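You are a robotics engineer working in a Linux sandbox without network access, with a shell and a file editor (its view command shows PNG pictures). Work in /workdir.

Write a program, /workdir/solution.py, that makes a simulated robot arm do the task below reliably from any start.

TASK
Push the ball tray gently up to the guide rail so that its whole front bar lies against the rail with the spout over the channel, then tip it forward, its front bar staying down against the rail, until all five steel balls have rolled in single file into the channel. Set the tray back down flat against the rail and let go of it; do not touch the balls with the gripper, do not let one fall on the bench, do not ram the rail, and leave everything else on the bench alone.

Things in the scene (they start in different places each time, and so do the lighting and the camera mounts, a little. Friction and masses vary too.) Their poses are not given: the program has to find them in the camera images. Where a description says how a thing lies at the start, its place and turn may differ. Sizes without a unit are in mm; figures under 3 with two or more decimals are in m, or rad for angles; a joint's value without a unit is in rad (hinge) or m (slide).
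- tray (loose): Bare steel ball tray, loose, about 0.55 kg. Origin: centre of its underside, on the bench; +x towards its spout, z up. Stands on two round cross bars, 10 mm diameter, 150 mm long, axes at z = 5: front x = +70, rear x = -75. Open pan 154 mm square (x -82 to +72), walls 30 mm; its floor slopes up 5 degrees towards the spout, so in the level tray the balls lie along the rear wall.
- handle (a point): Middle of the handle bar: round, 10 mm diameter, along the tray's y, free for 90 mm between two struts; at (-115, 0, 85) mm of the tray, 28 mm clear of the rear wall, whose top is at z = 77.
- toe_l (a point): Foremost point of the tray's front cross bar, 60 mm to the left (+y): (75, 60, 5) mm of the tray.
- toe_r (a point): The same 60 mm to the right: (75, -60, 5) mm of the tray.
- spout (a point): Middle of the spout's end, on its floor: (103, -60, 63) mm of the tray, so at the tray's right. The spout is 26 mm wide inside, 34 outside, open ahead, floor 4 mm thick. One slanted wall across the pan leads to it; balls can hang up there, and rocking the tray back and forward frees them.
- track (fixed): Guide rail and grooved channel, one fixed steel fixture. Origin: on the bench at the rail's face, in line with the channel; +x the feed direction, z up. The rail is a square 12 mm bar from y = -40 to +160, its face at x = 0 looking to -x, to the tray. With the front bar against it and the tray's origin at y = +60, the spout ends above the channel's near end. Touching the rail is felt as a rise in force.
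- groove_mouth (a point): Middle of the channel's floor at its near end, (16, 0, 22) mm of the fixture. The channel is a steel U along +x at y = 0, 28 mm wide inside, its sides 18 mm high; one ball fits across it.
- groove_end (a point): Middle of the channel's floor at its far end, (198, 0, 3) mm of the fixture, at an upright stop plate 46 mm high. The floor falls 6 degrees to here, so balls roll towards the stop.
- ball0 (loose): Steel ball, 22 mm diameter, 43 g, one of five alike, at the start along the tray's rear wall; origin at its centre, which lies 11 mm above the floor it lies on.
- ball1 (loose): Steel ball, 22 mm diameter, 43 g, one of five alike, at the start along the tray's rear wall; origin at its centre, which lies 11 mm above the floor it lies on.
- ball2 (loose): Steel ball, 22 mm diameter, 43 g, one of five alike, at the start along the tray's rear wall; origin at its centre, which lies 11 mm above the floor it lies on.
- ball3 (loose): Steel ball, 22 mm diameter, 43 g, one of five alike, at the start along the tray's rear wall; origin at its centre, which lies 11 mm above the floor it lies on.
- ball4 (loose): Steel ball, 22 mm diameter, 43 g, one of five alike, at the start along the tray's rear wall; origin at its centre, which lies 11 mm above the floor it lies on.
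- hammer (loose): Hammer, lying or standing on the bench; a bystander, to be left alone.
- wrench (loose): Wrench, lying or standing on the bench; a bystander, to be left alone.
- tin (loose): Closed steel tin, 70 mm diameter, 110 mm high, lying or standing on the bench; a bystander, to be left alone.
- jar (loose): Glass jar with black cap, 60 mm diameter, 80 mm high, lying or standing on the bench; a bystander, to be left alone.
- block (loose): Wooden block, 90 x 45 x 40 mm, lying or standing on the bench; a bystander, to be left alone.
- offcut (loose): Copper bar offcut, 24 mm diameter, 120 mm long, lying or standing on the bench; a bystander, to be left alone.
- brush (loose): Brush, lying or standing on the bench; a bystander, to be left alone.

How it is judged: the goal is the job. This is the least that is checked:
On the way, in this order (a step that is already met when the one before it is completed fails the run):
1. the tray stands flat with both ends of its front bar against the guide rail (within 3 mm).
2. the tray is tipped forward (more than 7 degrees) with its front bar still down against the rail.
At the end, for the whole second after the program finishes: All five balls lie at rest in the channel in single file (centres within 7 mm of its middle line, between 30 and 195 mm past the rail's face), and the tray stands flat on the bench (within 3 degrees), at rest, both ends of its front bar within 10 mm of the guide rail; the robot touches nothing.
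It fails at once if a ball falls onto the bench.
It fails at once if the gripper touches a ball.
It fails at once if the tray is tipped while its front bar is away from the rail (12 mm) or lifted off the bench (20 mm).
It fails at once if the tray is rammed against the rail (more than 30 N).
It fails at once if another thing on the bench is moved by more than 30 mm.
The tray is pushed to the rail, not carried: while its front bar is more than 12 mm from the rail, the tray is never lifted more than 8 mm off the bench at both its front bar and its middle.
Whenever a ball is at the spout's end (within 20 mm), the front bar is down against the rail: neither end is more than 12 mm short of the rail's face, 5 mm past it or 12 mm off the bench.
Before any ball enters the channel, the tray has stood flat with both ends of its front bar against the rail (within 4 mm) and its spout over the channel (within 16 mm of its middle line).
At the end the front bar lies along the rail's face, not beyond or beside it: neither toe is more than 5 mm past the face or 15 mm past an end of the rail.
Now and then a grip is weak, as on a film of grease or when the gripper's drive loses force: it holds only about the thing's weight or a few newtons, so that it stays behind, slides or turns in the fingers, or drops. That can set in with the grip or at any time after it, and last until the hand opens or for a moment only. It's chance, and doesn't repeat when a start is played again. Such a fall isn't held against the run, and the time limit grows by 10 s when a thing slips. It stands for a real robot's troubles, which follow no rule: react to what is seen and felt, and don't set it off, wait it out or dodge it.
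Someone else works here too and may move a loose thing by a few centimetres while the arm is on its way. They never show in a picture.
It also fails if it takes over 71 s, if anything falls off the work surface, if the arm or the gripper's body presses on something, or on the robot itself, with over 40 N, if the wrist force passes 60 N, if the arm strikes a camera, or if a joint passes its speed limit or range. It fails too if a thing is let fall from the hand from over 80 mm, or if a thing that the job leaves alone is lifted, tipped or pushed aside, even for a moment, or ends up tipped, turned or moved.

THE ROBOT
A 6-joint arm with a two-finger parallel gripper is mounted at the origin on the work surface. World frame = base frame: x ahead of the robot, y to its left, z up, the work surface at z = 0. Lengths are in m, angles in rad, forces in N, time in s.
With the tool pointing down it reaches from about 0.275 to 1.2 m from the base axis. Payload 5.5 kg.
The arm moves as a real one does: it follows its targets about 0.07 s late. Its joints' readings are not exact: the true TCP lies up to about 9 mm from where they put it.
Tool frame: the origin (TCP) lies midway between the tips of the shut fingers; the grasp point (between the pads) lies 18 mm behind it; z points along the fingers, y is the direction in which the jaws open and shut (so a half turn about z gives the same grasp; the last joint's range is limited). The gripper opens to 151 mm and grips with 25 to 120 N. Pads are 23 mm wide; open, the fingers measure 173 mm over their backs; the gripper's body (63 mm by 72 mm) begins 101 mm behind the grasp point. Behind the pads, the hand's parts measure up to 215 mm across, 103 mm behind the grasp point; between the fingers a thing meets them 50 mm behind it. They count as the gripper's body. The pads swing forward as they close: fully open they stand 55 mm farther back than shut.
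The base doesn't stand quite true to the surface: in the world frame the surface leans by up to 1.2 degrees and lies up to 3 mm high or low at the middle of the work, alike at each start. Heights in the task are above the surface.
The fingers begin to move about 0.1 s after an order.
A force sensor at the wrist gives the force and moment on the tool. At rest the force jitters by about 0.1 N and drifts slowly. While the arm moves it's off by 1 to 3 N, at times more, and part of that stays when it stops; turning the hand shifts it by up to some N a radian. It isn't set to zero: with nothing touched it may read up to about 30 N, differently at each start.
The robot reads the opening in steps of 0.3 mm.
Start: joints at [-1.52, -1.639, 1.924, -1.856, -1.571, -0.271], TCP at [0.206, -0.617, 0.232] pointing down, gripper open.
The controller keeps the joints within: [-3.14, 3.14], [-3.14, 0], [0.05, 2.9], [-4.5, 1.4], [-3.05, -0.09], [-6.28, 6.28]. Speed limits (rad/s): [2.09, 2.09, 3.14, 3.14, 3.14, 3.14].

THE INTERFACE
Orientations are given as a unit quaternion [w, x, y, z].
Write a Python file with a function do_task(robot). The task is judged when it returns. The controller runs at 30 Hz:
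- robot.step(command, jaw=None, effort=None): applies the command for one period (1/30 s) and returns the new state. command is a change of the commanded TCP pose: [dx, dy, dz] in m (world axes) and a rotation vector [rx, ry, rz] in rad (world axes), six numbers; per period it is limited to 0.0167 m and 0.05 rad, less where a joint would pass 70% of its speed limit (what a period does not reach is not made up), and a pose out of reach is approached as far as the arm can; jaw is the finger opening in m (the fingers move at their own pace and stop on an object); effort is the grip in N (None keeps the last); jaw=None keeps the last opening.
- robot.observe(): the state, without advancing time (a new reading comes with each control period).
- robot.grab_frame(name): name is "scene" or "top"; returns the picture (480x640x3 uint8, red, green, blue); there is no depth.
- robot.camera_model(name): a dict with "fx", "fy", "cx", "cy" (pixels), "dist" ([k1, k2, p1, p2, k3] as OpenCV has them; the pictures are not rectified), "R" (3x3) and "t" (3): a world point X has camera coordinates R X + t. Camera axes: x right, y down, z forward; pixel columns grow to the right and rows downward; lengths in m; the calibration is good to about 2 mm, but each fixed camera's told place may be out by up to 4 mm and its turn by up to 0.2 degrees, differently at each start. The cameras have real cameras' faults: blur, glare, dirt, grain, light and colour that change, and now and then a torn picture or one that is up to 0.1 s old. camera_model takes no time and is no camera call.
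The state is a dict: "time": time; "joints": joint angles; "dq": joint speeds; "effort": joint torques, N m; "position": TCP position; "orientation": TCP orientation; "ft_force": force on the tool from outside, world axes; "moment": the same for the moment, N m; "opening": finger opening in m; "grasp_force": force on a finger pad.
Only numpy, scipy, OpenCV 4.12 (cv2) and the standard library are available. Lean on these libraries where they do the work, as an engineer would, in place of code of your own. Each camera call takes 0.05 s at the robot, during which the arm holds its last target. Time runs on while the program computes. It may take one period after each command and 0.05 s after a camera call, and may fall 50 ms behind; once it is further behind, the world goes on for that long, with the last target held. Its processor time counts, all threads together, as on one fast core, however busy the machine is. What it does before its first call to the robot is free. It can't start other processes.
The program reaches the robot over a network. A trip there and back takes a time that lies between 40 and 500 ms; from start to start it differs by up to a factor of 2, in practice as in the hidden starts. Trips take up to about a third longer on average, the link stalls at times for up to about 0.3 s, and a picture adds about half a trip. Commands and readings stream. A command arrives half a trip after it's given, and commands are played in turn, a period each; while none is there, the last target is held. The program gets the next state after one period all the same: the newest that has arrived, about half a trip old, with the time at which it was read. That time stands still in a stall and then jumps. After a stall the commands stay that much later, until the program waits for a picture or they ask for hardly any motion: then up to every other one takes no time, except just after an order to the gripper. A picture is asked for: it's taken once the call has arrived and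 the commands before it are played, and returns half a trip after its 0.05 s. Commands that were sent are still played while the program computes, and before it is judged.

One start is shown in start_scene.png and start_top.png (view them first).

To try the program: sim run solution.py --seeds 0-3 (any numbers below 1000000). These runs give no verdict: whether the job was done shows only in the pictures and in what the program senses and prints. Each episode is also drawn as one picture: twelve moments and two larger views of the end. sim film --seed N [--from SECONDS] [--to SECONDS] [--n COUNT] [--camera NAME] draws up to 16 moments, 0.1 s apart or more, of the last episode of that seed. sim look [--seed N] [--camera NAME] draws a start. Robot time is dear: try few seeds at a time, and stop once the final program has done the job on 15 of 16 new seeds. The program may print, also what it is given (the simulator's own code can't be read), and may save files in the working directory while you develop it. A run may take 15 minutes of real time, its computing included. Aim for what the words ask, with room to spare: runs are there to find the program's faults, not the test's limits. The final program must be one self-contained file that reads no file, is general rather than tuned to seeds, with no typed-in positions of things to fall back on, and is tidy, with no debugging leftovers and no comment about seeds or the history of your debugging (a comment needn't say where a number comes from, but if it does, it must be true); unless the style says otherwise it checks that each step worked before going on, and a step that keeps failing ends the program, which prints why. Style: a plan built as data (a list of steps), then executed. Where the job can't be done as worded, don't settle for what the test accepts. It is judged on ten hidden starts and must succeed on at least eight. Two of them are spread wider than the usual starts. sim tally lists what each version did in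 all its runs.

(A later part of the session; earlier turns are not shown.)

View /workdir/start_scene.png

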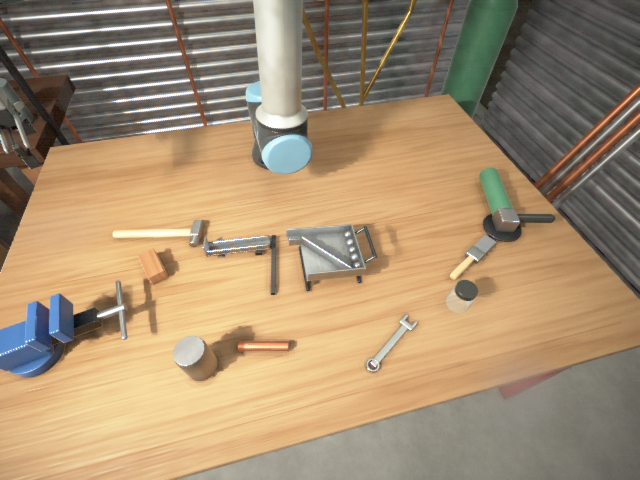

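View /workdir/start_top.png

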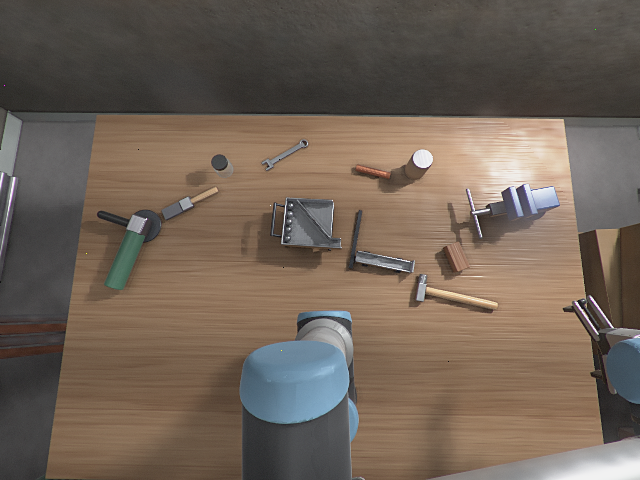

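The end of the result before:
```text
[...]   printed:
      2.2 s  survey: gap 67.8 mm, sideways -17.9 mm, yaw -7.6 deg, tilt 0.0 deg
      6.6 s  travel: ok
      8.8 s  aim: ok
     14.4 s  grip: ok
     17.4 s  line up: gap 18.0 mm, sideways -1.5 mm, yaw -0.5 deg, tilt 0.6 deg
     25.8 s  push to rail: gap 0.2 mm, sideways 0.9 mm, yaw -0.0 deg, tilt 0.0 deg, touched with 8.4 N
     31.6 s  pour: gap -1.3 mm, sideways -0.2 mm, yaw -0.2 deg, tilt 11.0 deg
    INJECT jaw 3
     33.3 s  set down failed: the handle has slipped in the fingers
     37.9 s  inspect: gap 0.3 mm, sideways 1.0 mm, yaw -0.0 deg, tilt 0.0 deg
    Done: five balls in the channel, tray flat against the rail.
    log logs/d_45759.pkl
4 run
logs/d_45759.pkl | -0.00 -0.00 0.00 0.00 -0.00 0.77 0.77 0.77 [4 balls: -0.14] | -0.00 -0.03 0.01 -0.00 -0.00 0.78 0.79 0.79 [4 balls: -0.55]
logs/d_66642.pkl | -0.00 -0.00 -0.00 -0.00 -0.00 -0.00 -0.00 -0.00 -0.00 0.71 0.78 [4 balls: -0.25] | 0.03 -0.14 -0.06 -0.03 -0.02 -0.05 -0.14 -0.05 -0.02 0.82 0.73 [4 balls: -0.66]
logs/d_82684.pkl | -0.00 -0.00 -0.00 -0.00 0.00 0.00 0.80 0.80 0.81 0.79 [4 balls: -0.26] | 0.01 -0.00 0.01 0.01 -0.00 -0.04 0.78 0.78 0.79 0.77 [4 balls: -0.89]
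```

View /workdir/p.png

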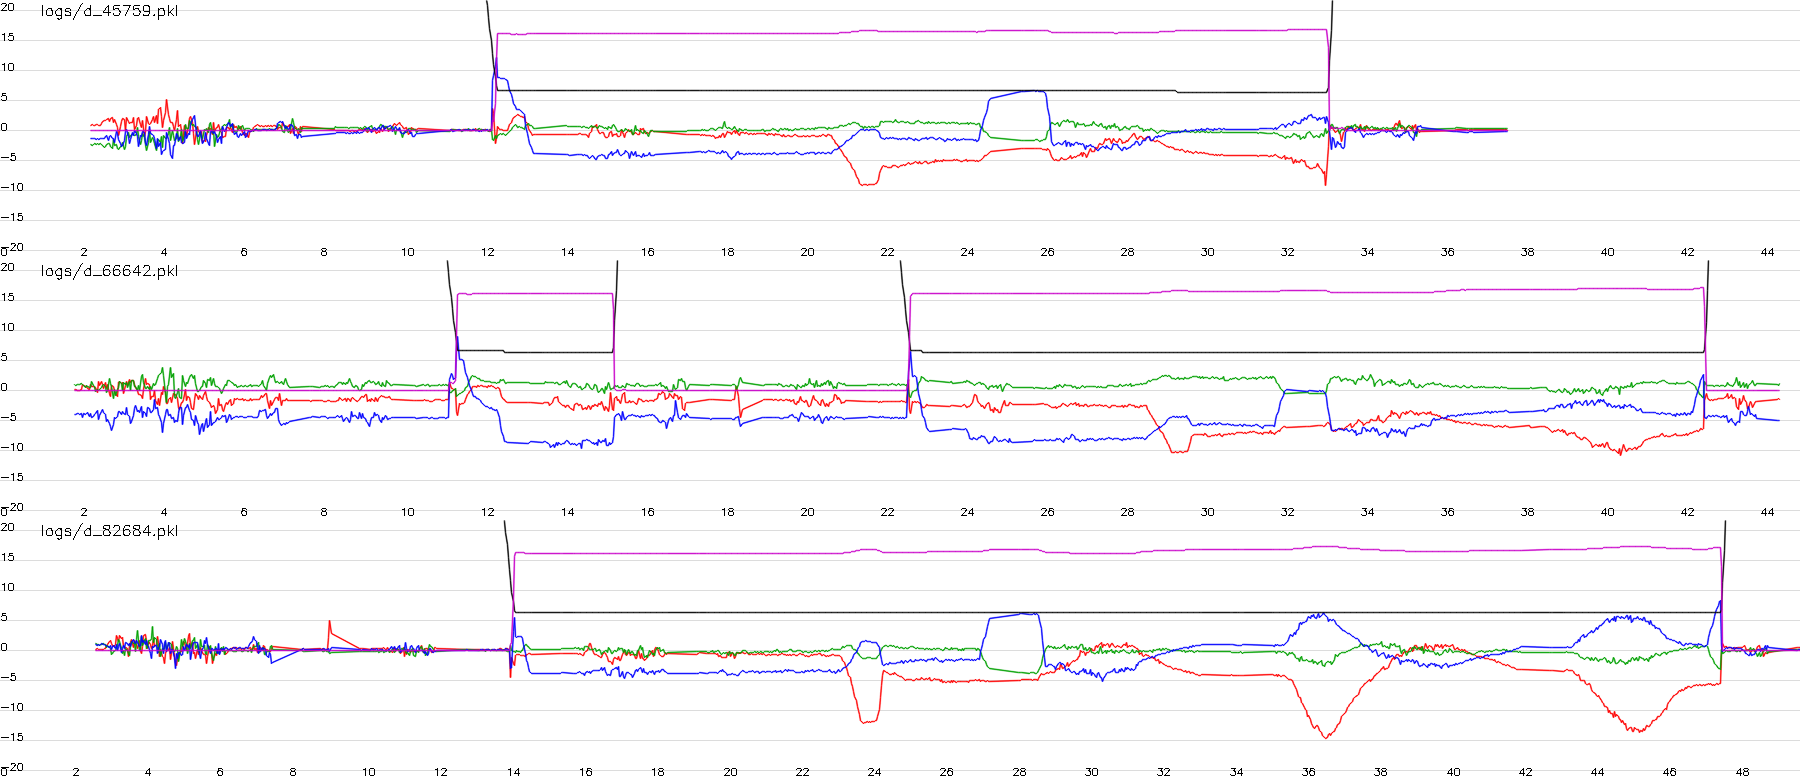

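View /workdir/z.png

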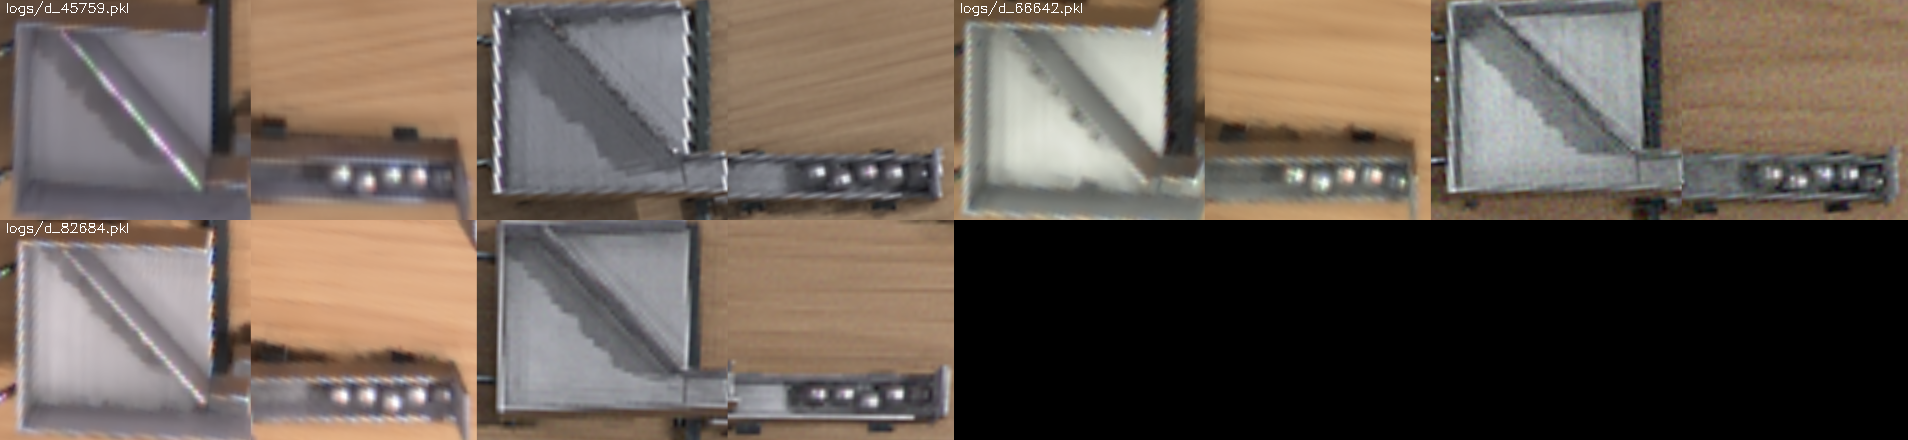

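```bash
cd /workdir; sim film --seed 1 --from 44 --to 69 --n 16 --camera scene; ls -t pics | head -8
```

```text
picture: /workdir/pics/part_0_1.png
part_0_1.png
film_37_4.png
film_37_3.png
film_37_2.png
film_37_1.png
film_33_12.png
film_33_11.png
film_33_10.png
```

View /workdir/pics/part_0_1.png

View /workdir/pics/film_37_1.png

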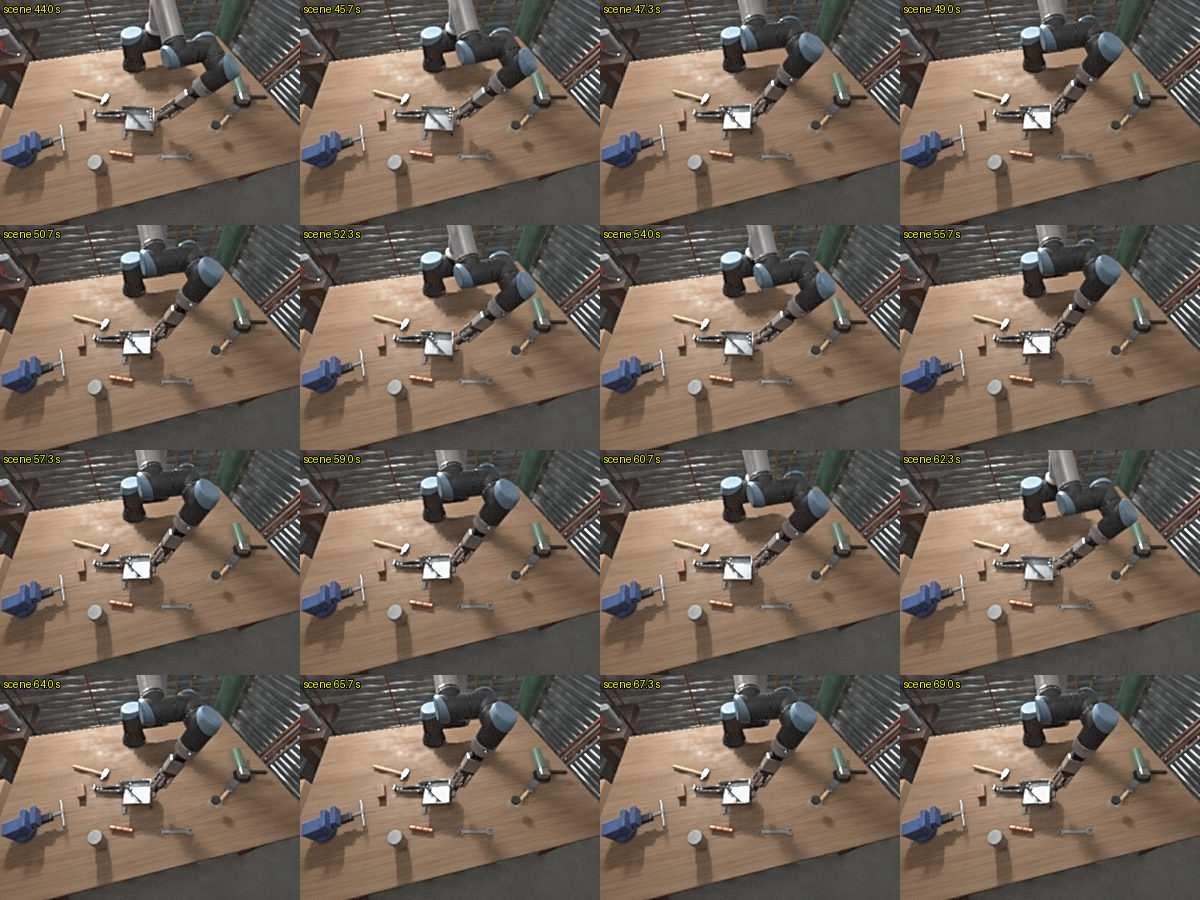

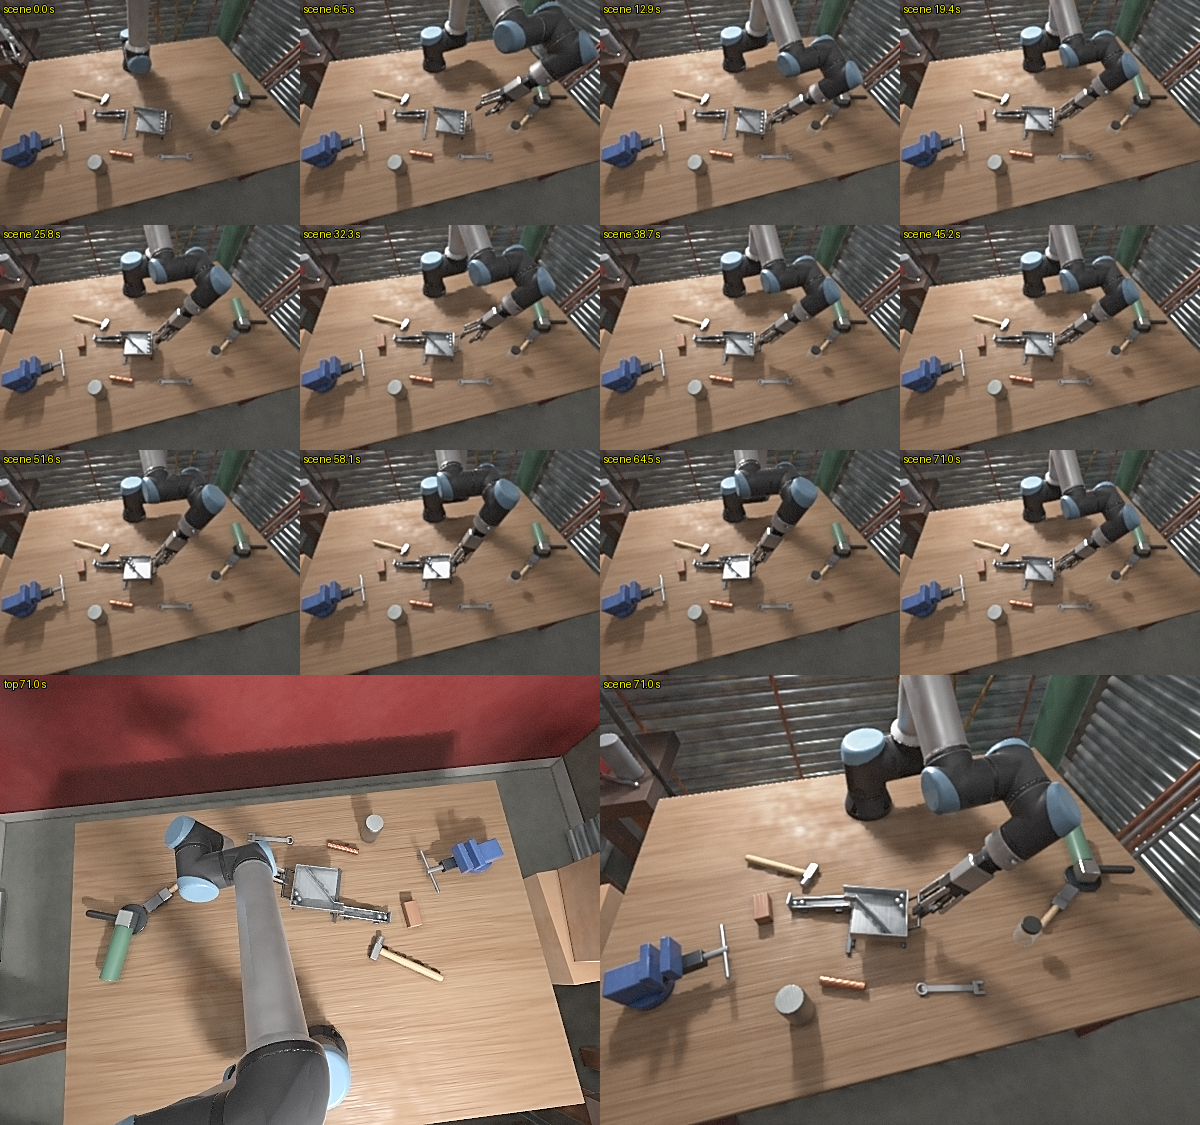

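```bash
cd /workdir; python3 - <<'E'
import subprocess,cv2,numpy as np
T=[]
for a in (46.4,47.6,51.8,53.0,54.2,55.4,61.5,63.3):
    o=subprocess.run(f'sim film --seed 1 --from {a} --to {a+.9} --n 4 --camera scene',shell=True,capture_output=True,text=True).stdout
    im=cv2.imread(o.split()[-1]); print(im.shape)
    h,w=im.shape[:2]
    cols=4 if h<300 else 2; tw=w//cols; th=tw*3//4
    for i in range(4):
        t=im[(i//cols)*th:(i//cols+1)*th,(i%cols)*tw:(i%cols+1)*tw]
        t=cv2.resize(t[int(.43*th):int(.63*th),int(.3*tw):int(.56*tw)],(468,270),interpolation=cv2.INTER_CUBIC)
        cv2.putText(t,'%.1f'%(a+.3*i),(5,15),0,.5,(255,255,255)); T.append(t)
cv2.imwrite('z.png',np.vstack([np.hstack(T[i:i+4]) for i in range(0,32,4)]))
E
```

View /workdir/z.png

```text
(900, 1200, 3)
(900, 1200, 3)
(900, 1200, 3)
(900, 1200, 3)
(900, 1200, 3)
(900, 1200, 3)
(900, 1200, 3)
(900, 1200, 3)
```

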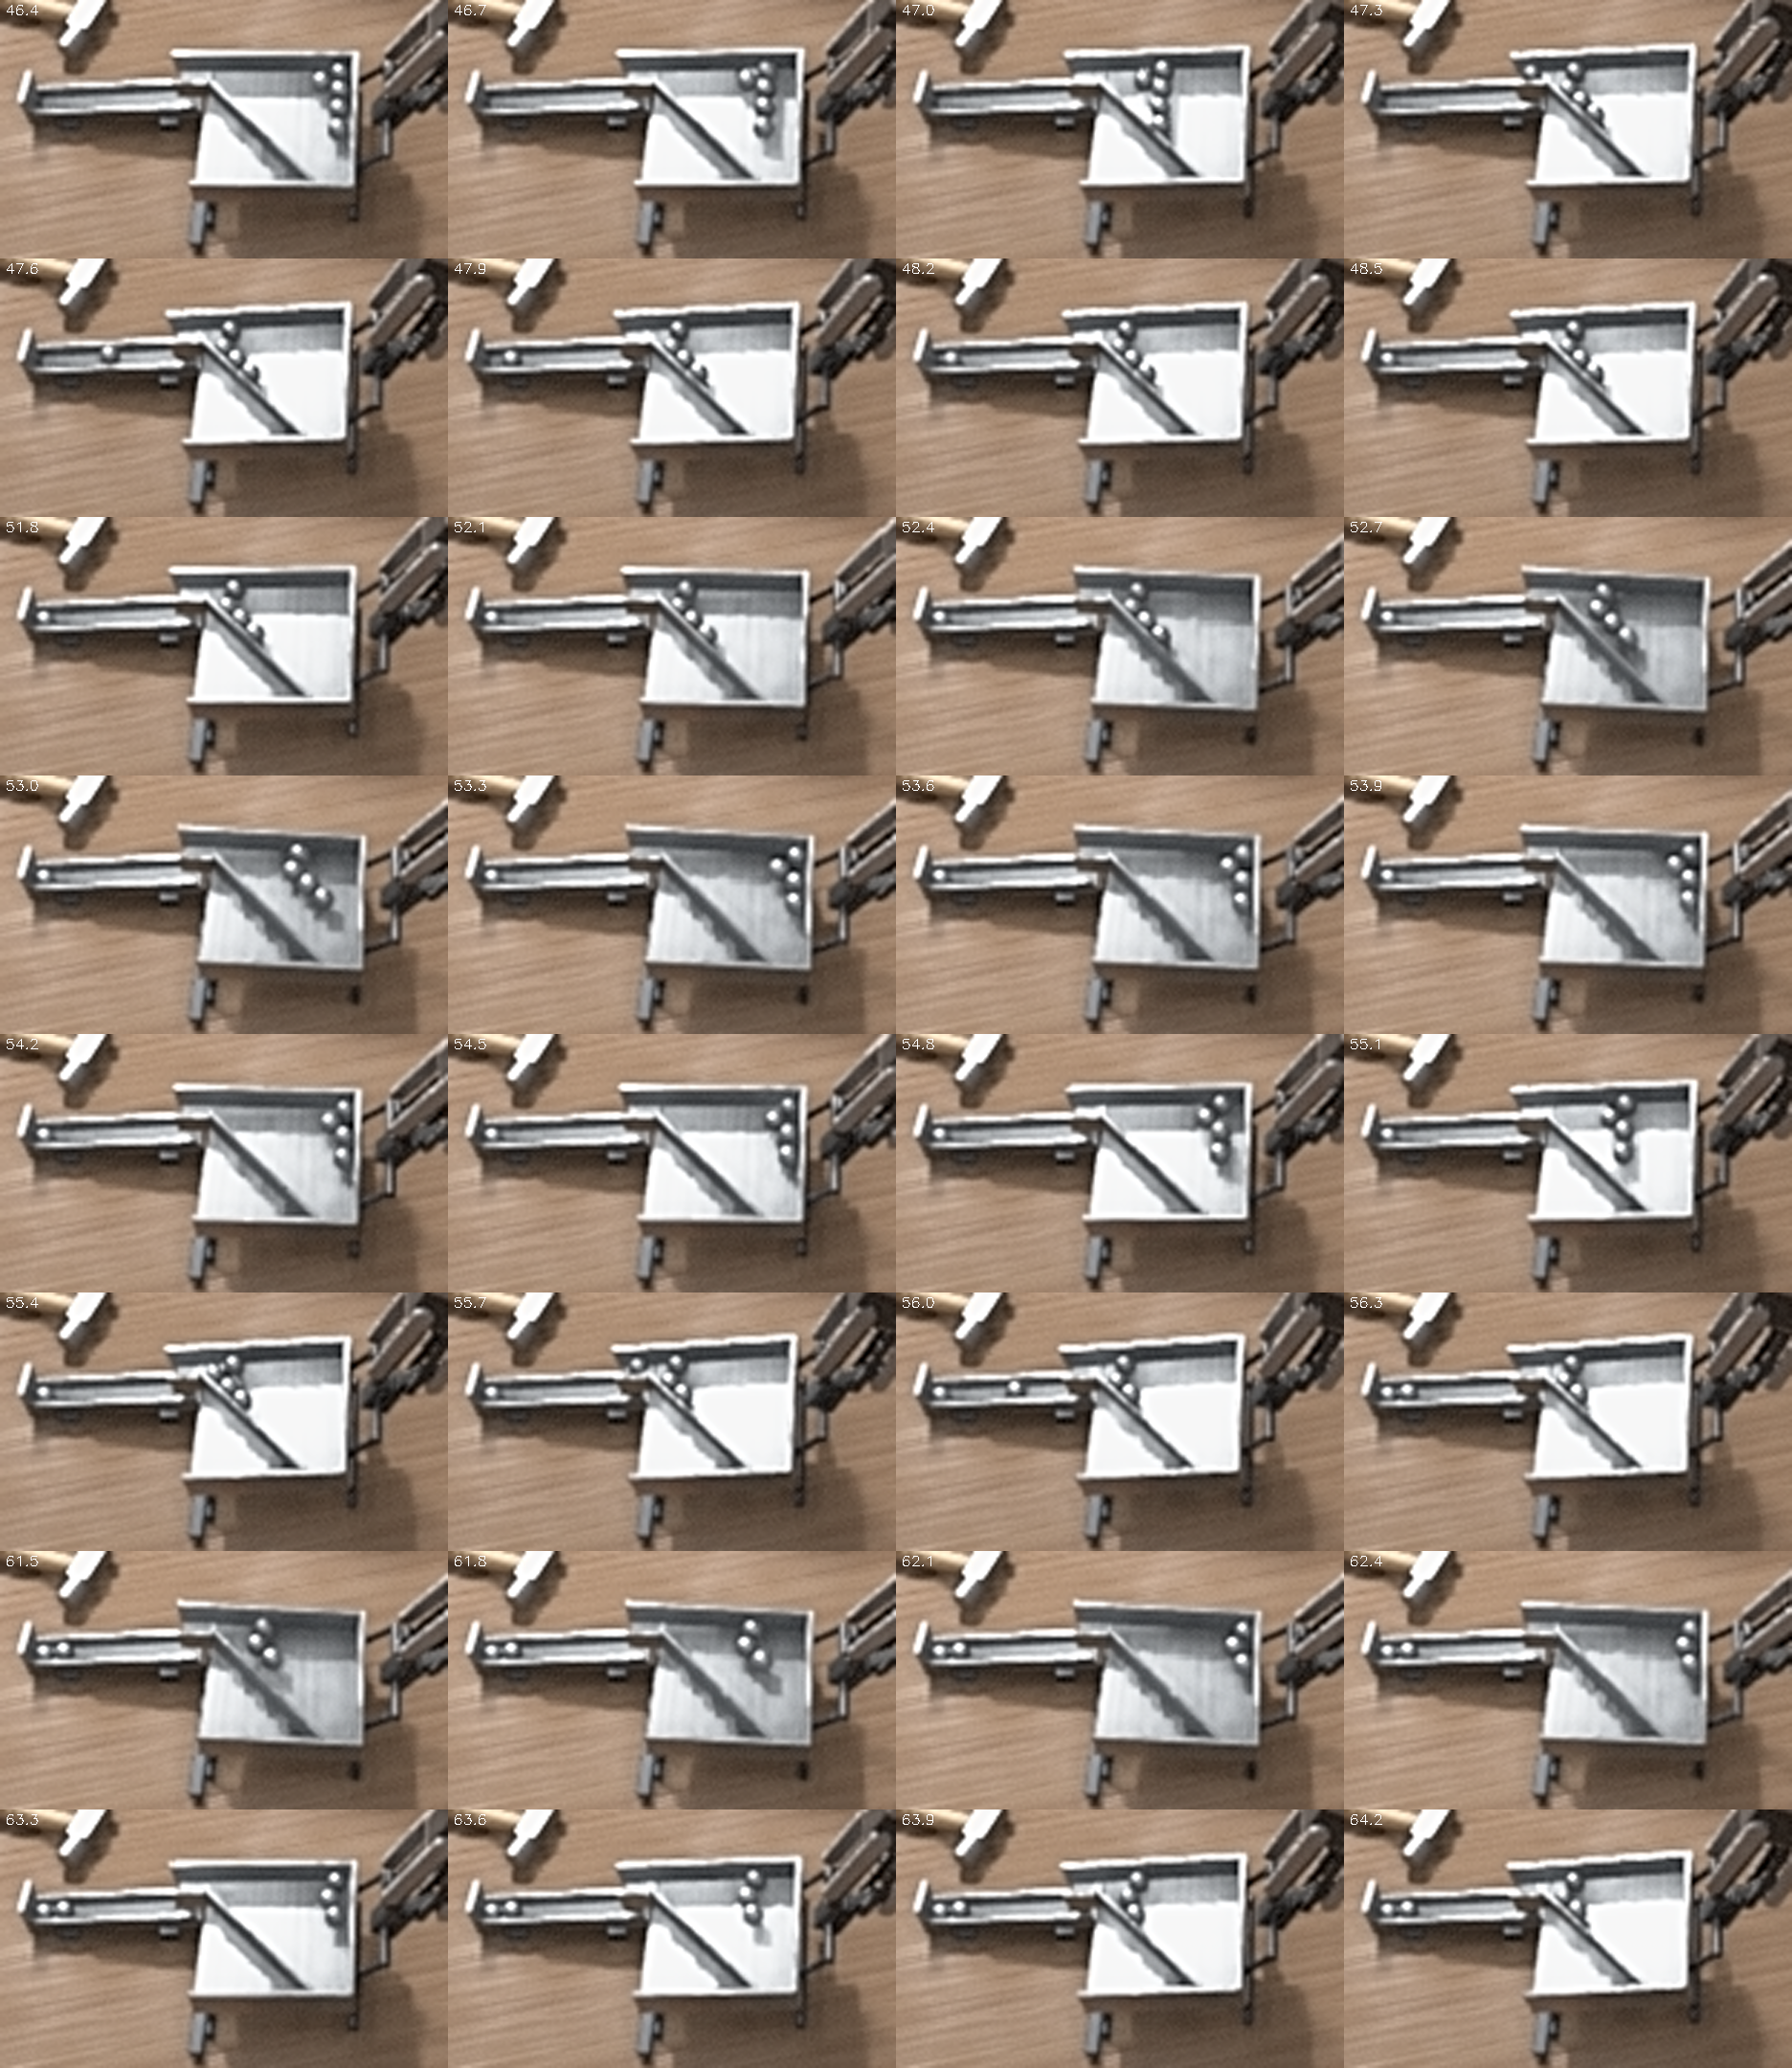

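```bash
cd /workdir; which gcc cc g++ clang tcc; python3 -c "import numba"; cat > dem.py <<'E'
import numpy as np,sys
from multiprocessing import Pool
r=.011;dt=5e-4;g=9.81
I,J=np.triu_indices(5,1)
S=np.zeros((10,5));S[np.arange(10),I]=1;S[np.arange(10),J]=-1
WN=np.array([[0,1],[0,-1],[1,0],[-.716,-.698]]);WD=np.array([-.073,-.073,-.078,-.716*.0674+.698*.0466])
def run(P,prog,mu,seed):
    # unit mass spheres rolling on a plane; prog: list of (tilt_to, seconds, shake_amp, cycles)
    P=P.copy();N=len(P);V=np.zeros_like(P);W=np.zeros((N,5,3));k=4e4;c=2*np.sqrt(k)*.5;tilt=prog[0][0];mu=mu[:,None]
    out=np.zeros((N,5),bool);kt=350;snap=[]
    for to,T,amp,cyc in prog[1:]:
        n=int(T/dt);t0=tilt
        for s in range(n):
            u=s/n;tilt=t0+(to-t0)*(1-np.cos(np.pi*u))/2
            F=np.zeros_like(P);M=np.zeros_like(W);F[...,0]=g*np.sin(np.radians(tilt-5));Fz=np.zeros((N,5))
            if amp: w=2*np.pi*cyc/T;F[...,1]=-amp*w*w*np.cos(w*u*T)/2
            def contact(nrm,pen,vrel,wsum):
                vn=(vrel*nrm).sum(-1);fn=np.where(pen>0,np.maximum(k*pen-c*vn,0),0)
                tx,ty=-nrm[...,1],nrm[...,0]
                st=vrel[...,0]*tx+vrel[...,1]*ty-r*wsum[...,2];sz=r*(wsum[...,0]*tx+wsum[...,1]*ty)
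                sp=np.hypot(st,sz)+1e-9;f=np.minimum(mu*fn,kt*.4*sp)/sp;ft,fz=-f*st,-f*sz
                return np.stack([fn*nrm[...,0]+ft*tx,fn*nrm[...,1]+ft*ty],-1),np.stack([r*fz*tx,r*fz*ty,-r*ft],-1),fz
            d=P[:,I]-P[:,J];L=np.linalg.norm(d,axis=-1)
            f,m,fz=contact(d/L[...,None],np.where(out[:,I]|out[:,J],-1,2*r-L),V[:,I]-V[:,J],W[:,I]+W[:,J])
            F+=S.T@f;M+=np.abs(S.T)@m;Fz+=fz@S
            for q in (0,2,3):
                f,m,fz=contact(np.broadcast_to(WN[q],P.shape),r-(P@WN[q]-WD[q]) if q!=3 else np.where(P[...,1]>-.0543,r-(P@WN[q]-WD[q]),-1),V,W);F+=f;M+=m;Fz+=fz
            f,m,fz=contact(np.broadcast_to(WN[1],P.shape),r-(P@WN[1]-WD[1]),V,W);F+=f;M+=m
            sx=V[...,0]-r*W[...,1];sy=V[...,1]+r*W[...,0];sp=np.hypot(sx,sy)+1e-9;f=np.minimum(mu*np.maximum(g-Fz,0),kt*sp)/sp
            F[...,0]-=f*sx;F[...,1]-=f*sy;M[...,1]+=r*f*sx;M[...,0]-=r*f*sy
            M-=W/(np.linalg.norm(W,axis=-1,keepdims=True)+.3)*g*3e-5
            V+=F*dt;W+=M*dt/(.4*r*r);V[out]=0;P+=V*dt;out|=P[...,0]>.075
    return P,out
def job(a):
    name,prog=a;P,mu=np.load('jam.npy'),np.load('mu.npy')
    Q,o=run(P,prog,mu,0);before=(P[...,0]>.075).sum(1)
    return name,o.all(1).mean(),(o.sum(1)-before).mean()
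if __name__=='__main__':
    rng=np.random.default_rng(0);N=300;mu=rng.uniform(.15,.7,N)
    pour=[(0,),(12,2.8,0,0),(12,1.8,0,0)]
    P=np.zeros((N,5,2));P[...,0]=-.067;P[...,1]=np.linspace(-.052,.052,5)+rng.normal(0,.001,(N,5))+rng.uniform(-.006,.006,(N,1))
    Q,o=run(P,pour,mu,0);print('line start: jam rate',1-o.all(1).mean())
    P=np.zeros((N,5,2))
    for i in range(N):
        while True:
            p=np.c_[rng.uniform(-.067,-.035,5),rng.uniform(-.062,.04,5)]
            if np.linalg.norm(p[I]-p[J],axis=1).min()>2*r: break
        P[i]=p
    Q2,o2=run(P,[(9,),(12,1,0,0),(12,2,0,0)],mu,0);print('random start',1-o2.all(1).mean())
    jam=np.r_[Q[~o.all(1)],Q2[~o2.all(1)]];m=np.r_[mu[~o.all(1)],mu[~o2.all(1)]];np.save('jam.npy',jam);np.save('mu.npy',m);print(len(jam),np.histogram(m,5)[0])
    fw=[(12,2.2,0,0),(12,1.8,0,0)]
    progs={'old':[(12,),(2,1.5,0,0),(2,.5,0,0),(13.5,2.8,0,0),(13.5,1.8,0,0)],
     'deep':[(12,),(.6,1.5,0,0),(.6,.5,0,0)]+fw,'deep long':[(12,),(.6,1.5,0,0),(.6,1.5,0,0)]+fw,
     'short':[(12,),(2,.9,0,0),(2,.2,0,0),(12,.9,0,0),(12,1.8,0,0)],
     'shake4':[(12,),(.6,1.5,0,0),(.6,.5,0,0),(.6,1.,.004,2)]+fw,
     'shake8':[(12,),(.6,1.5,0,0),(.6,.5,0,0),(.6,1.,.008,2)]+fw,
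     'shake8 early':[(12,),(.6,1.5,0,0),(.6,1.,.008,2)]+fw,
     'shake-8 early':[(12,),(.6,1.5,0,0),(.6,1.,-.008,2)]+fw,
     'deep slowfw':[(12,),(.6,1.5,0,0),(.6,1.,0,0),(8,1.5,0,0),(12,2,0,0),(12,1,0,0)],
     'deep fastfw':[(12,),(.6,1.5,0,0),(.6,1.,0,0),(15,1.2,0,0),(15,1.8,0,0)],
     'steeper':[(12,),(20,1.5,0,0),(20,1.5,0,0)],'shake jam':[(12,),(12,1.,.003,3),(12,1.5,0,0)]}
    with Pool(4) as p:
        for x in p.map(job,progs.items()): print(x)
E
time OMP_NUM_THREADS=1 python3 dem.py
```

```text
line start: jam rate 0.0
random start 0.30333333333333334
91 [11 10 22 14 34]
('old', np.float64(0.8131868131868132), np.float64(2.868131868131868))
('deep', np.float64(0.7362637362637363), np.float64(2.5934065934065935))
('deep long', np.float64(0.7142857142857143), np.float64(2.5274725274725274))
('short', np.float64(0.7802197802197802), np.float64(2.802197802197802))
('shake4', np.float64(0.8021978021978022), np.float64(2.78021978021978))
('shake8', np.float64(0.9120879120879121), np.float64(3.10989010989011))
('shake8 early', np.float64(0.8351648351648352), np.float64(2.89010989010989))
('shake-8 early', np.float64(0.8571428571428571), np.float64(2.956043956043956))
('deep slowfw', np.float64(0.7252747252747253), np.float64(2.5604395604395602))
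('deep fastfw', np.float64(0.7582417582417582), np.float64(2.7032967032967035))
('steeper', np.float64(0.7472527472527473), np.float64(2.6263736263736264))
('shake jam', np.float64(0.46153846153846156), np.float64(1.6263736263736264))
which: no gcc in (/usr/local/sbin:/usr/local/bin:/usr/sbin:/usr/bin:/sbin:/bin)
which: no cc in (/usr/local/sbin:/usr/local/bin:/usr/sbin:/usr/bin:/sbin:/bin)
which: no g++ in (/usr/local/sbin:/usr/local/bin:/usr/sbin:/usr/bin:/sbin:/bin)
which: no clang in (/usr/local/sbin:/usr/local/bin:/usr/sbin:/usr/bin:/sbin:/bin)
which: no tcc in (/usr/local/sbin:/usr/local/bin:/usr/sbin:/usr/bin:/sbin:/bin)
Traceback (most recent call last):
  File "<string>", line 1, in <module>
    import numba
ModuleNotFoundError: No module named 'numba'

real	1m39.150s
user	4m0.185s
sys	0m2.204s
```

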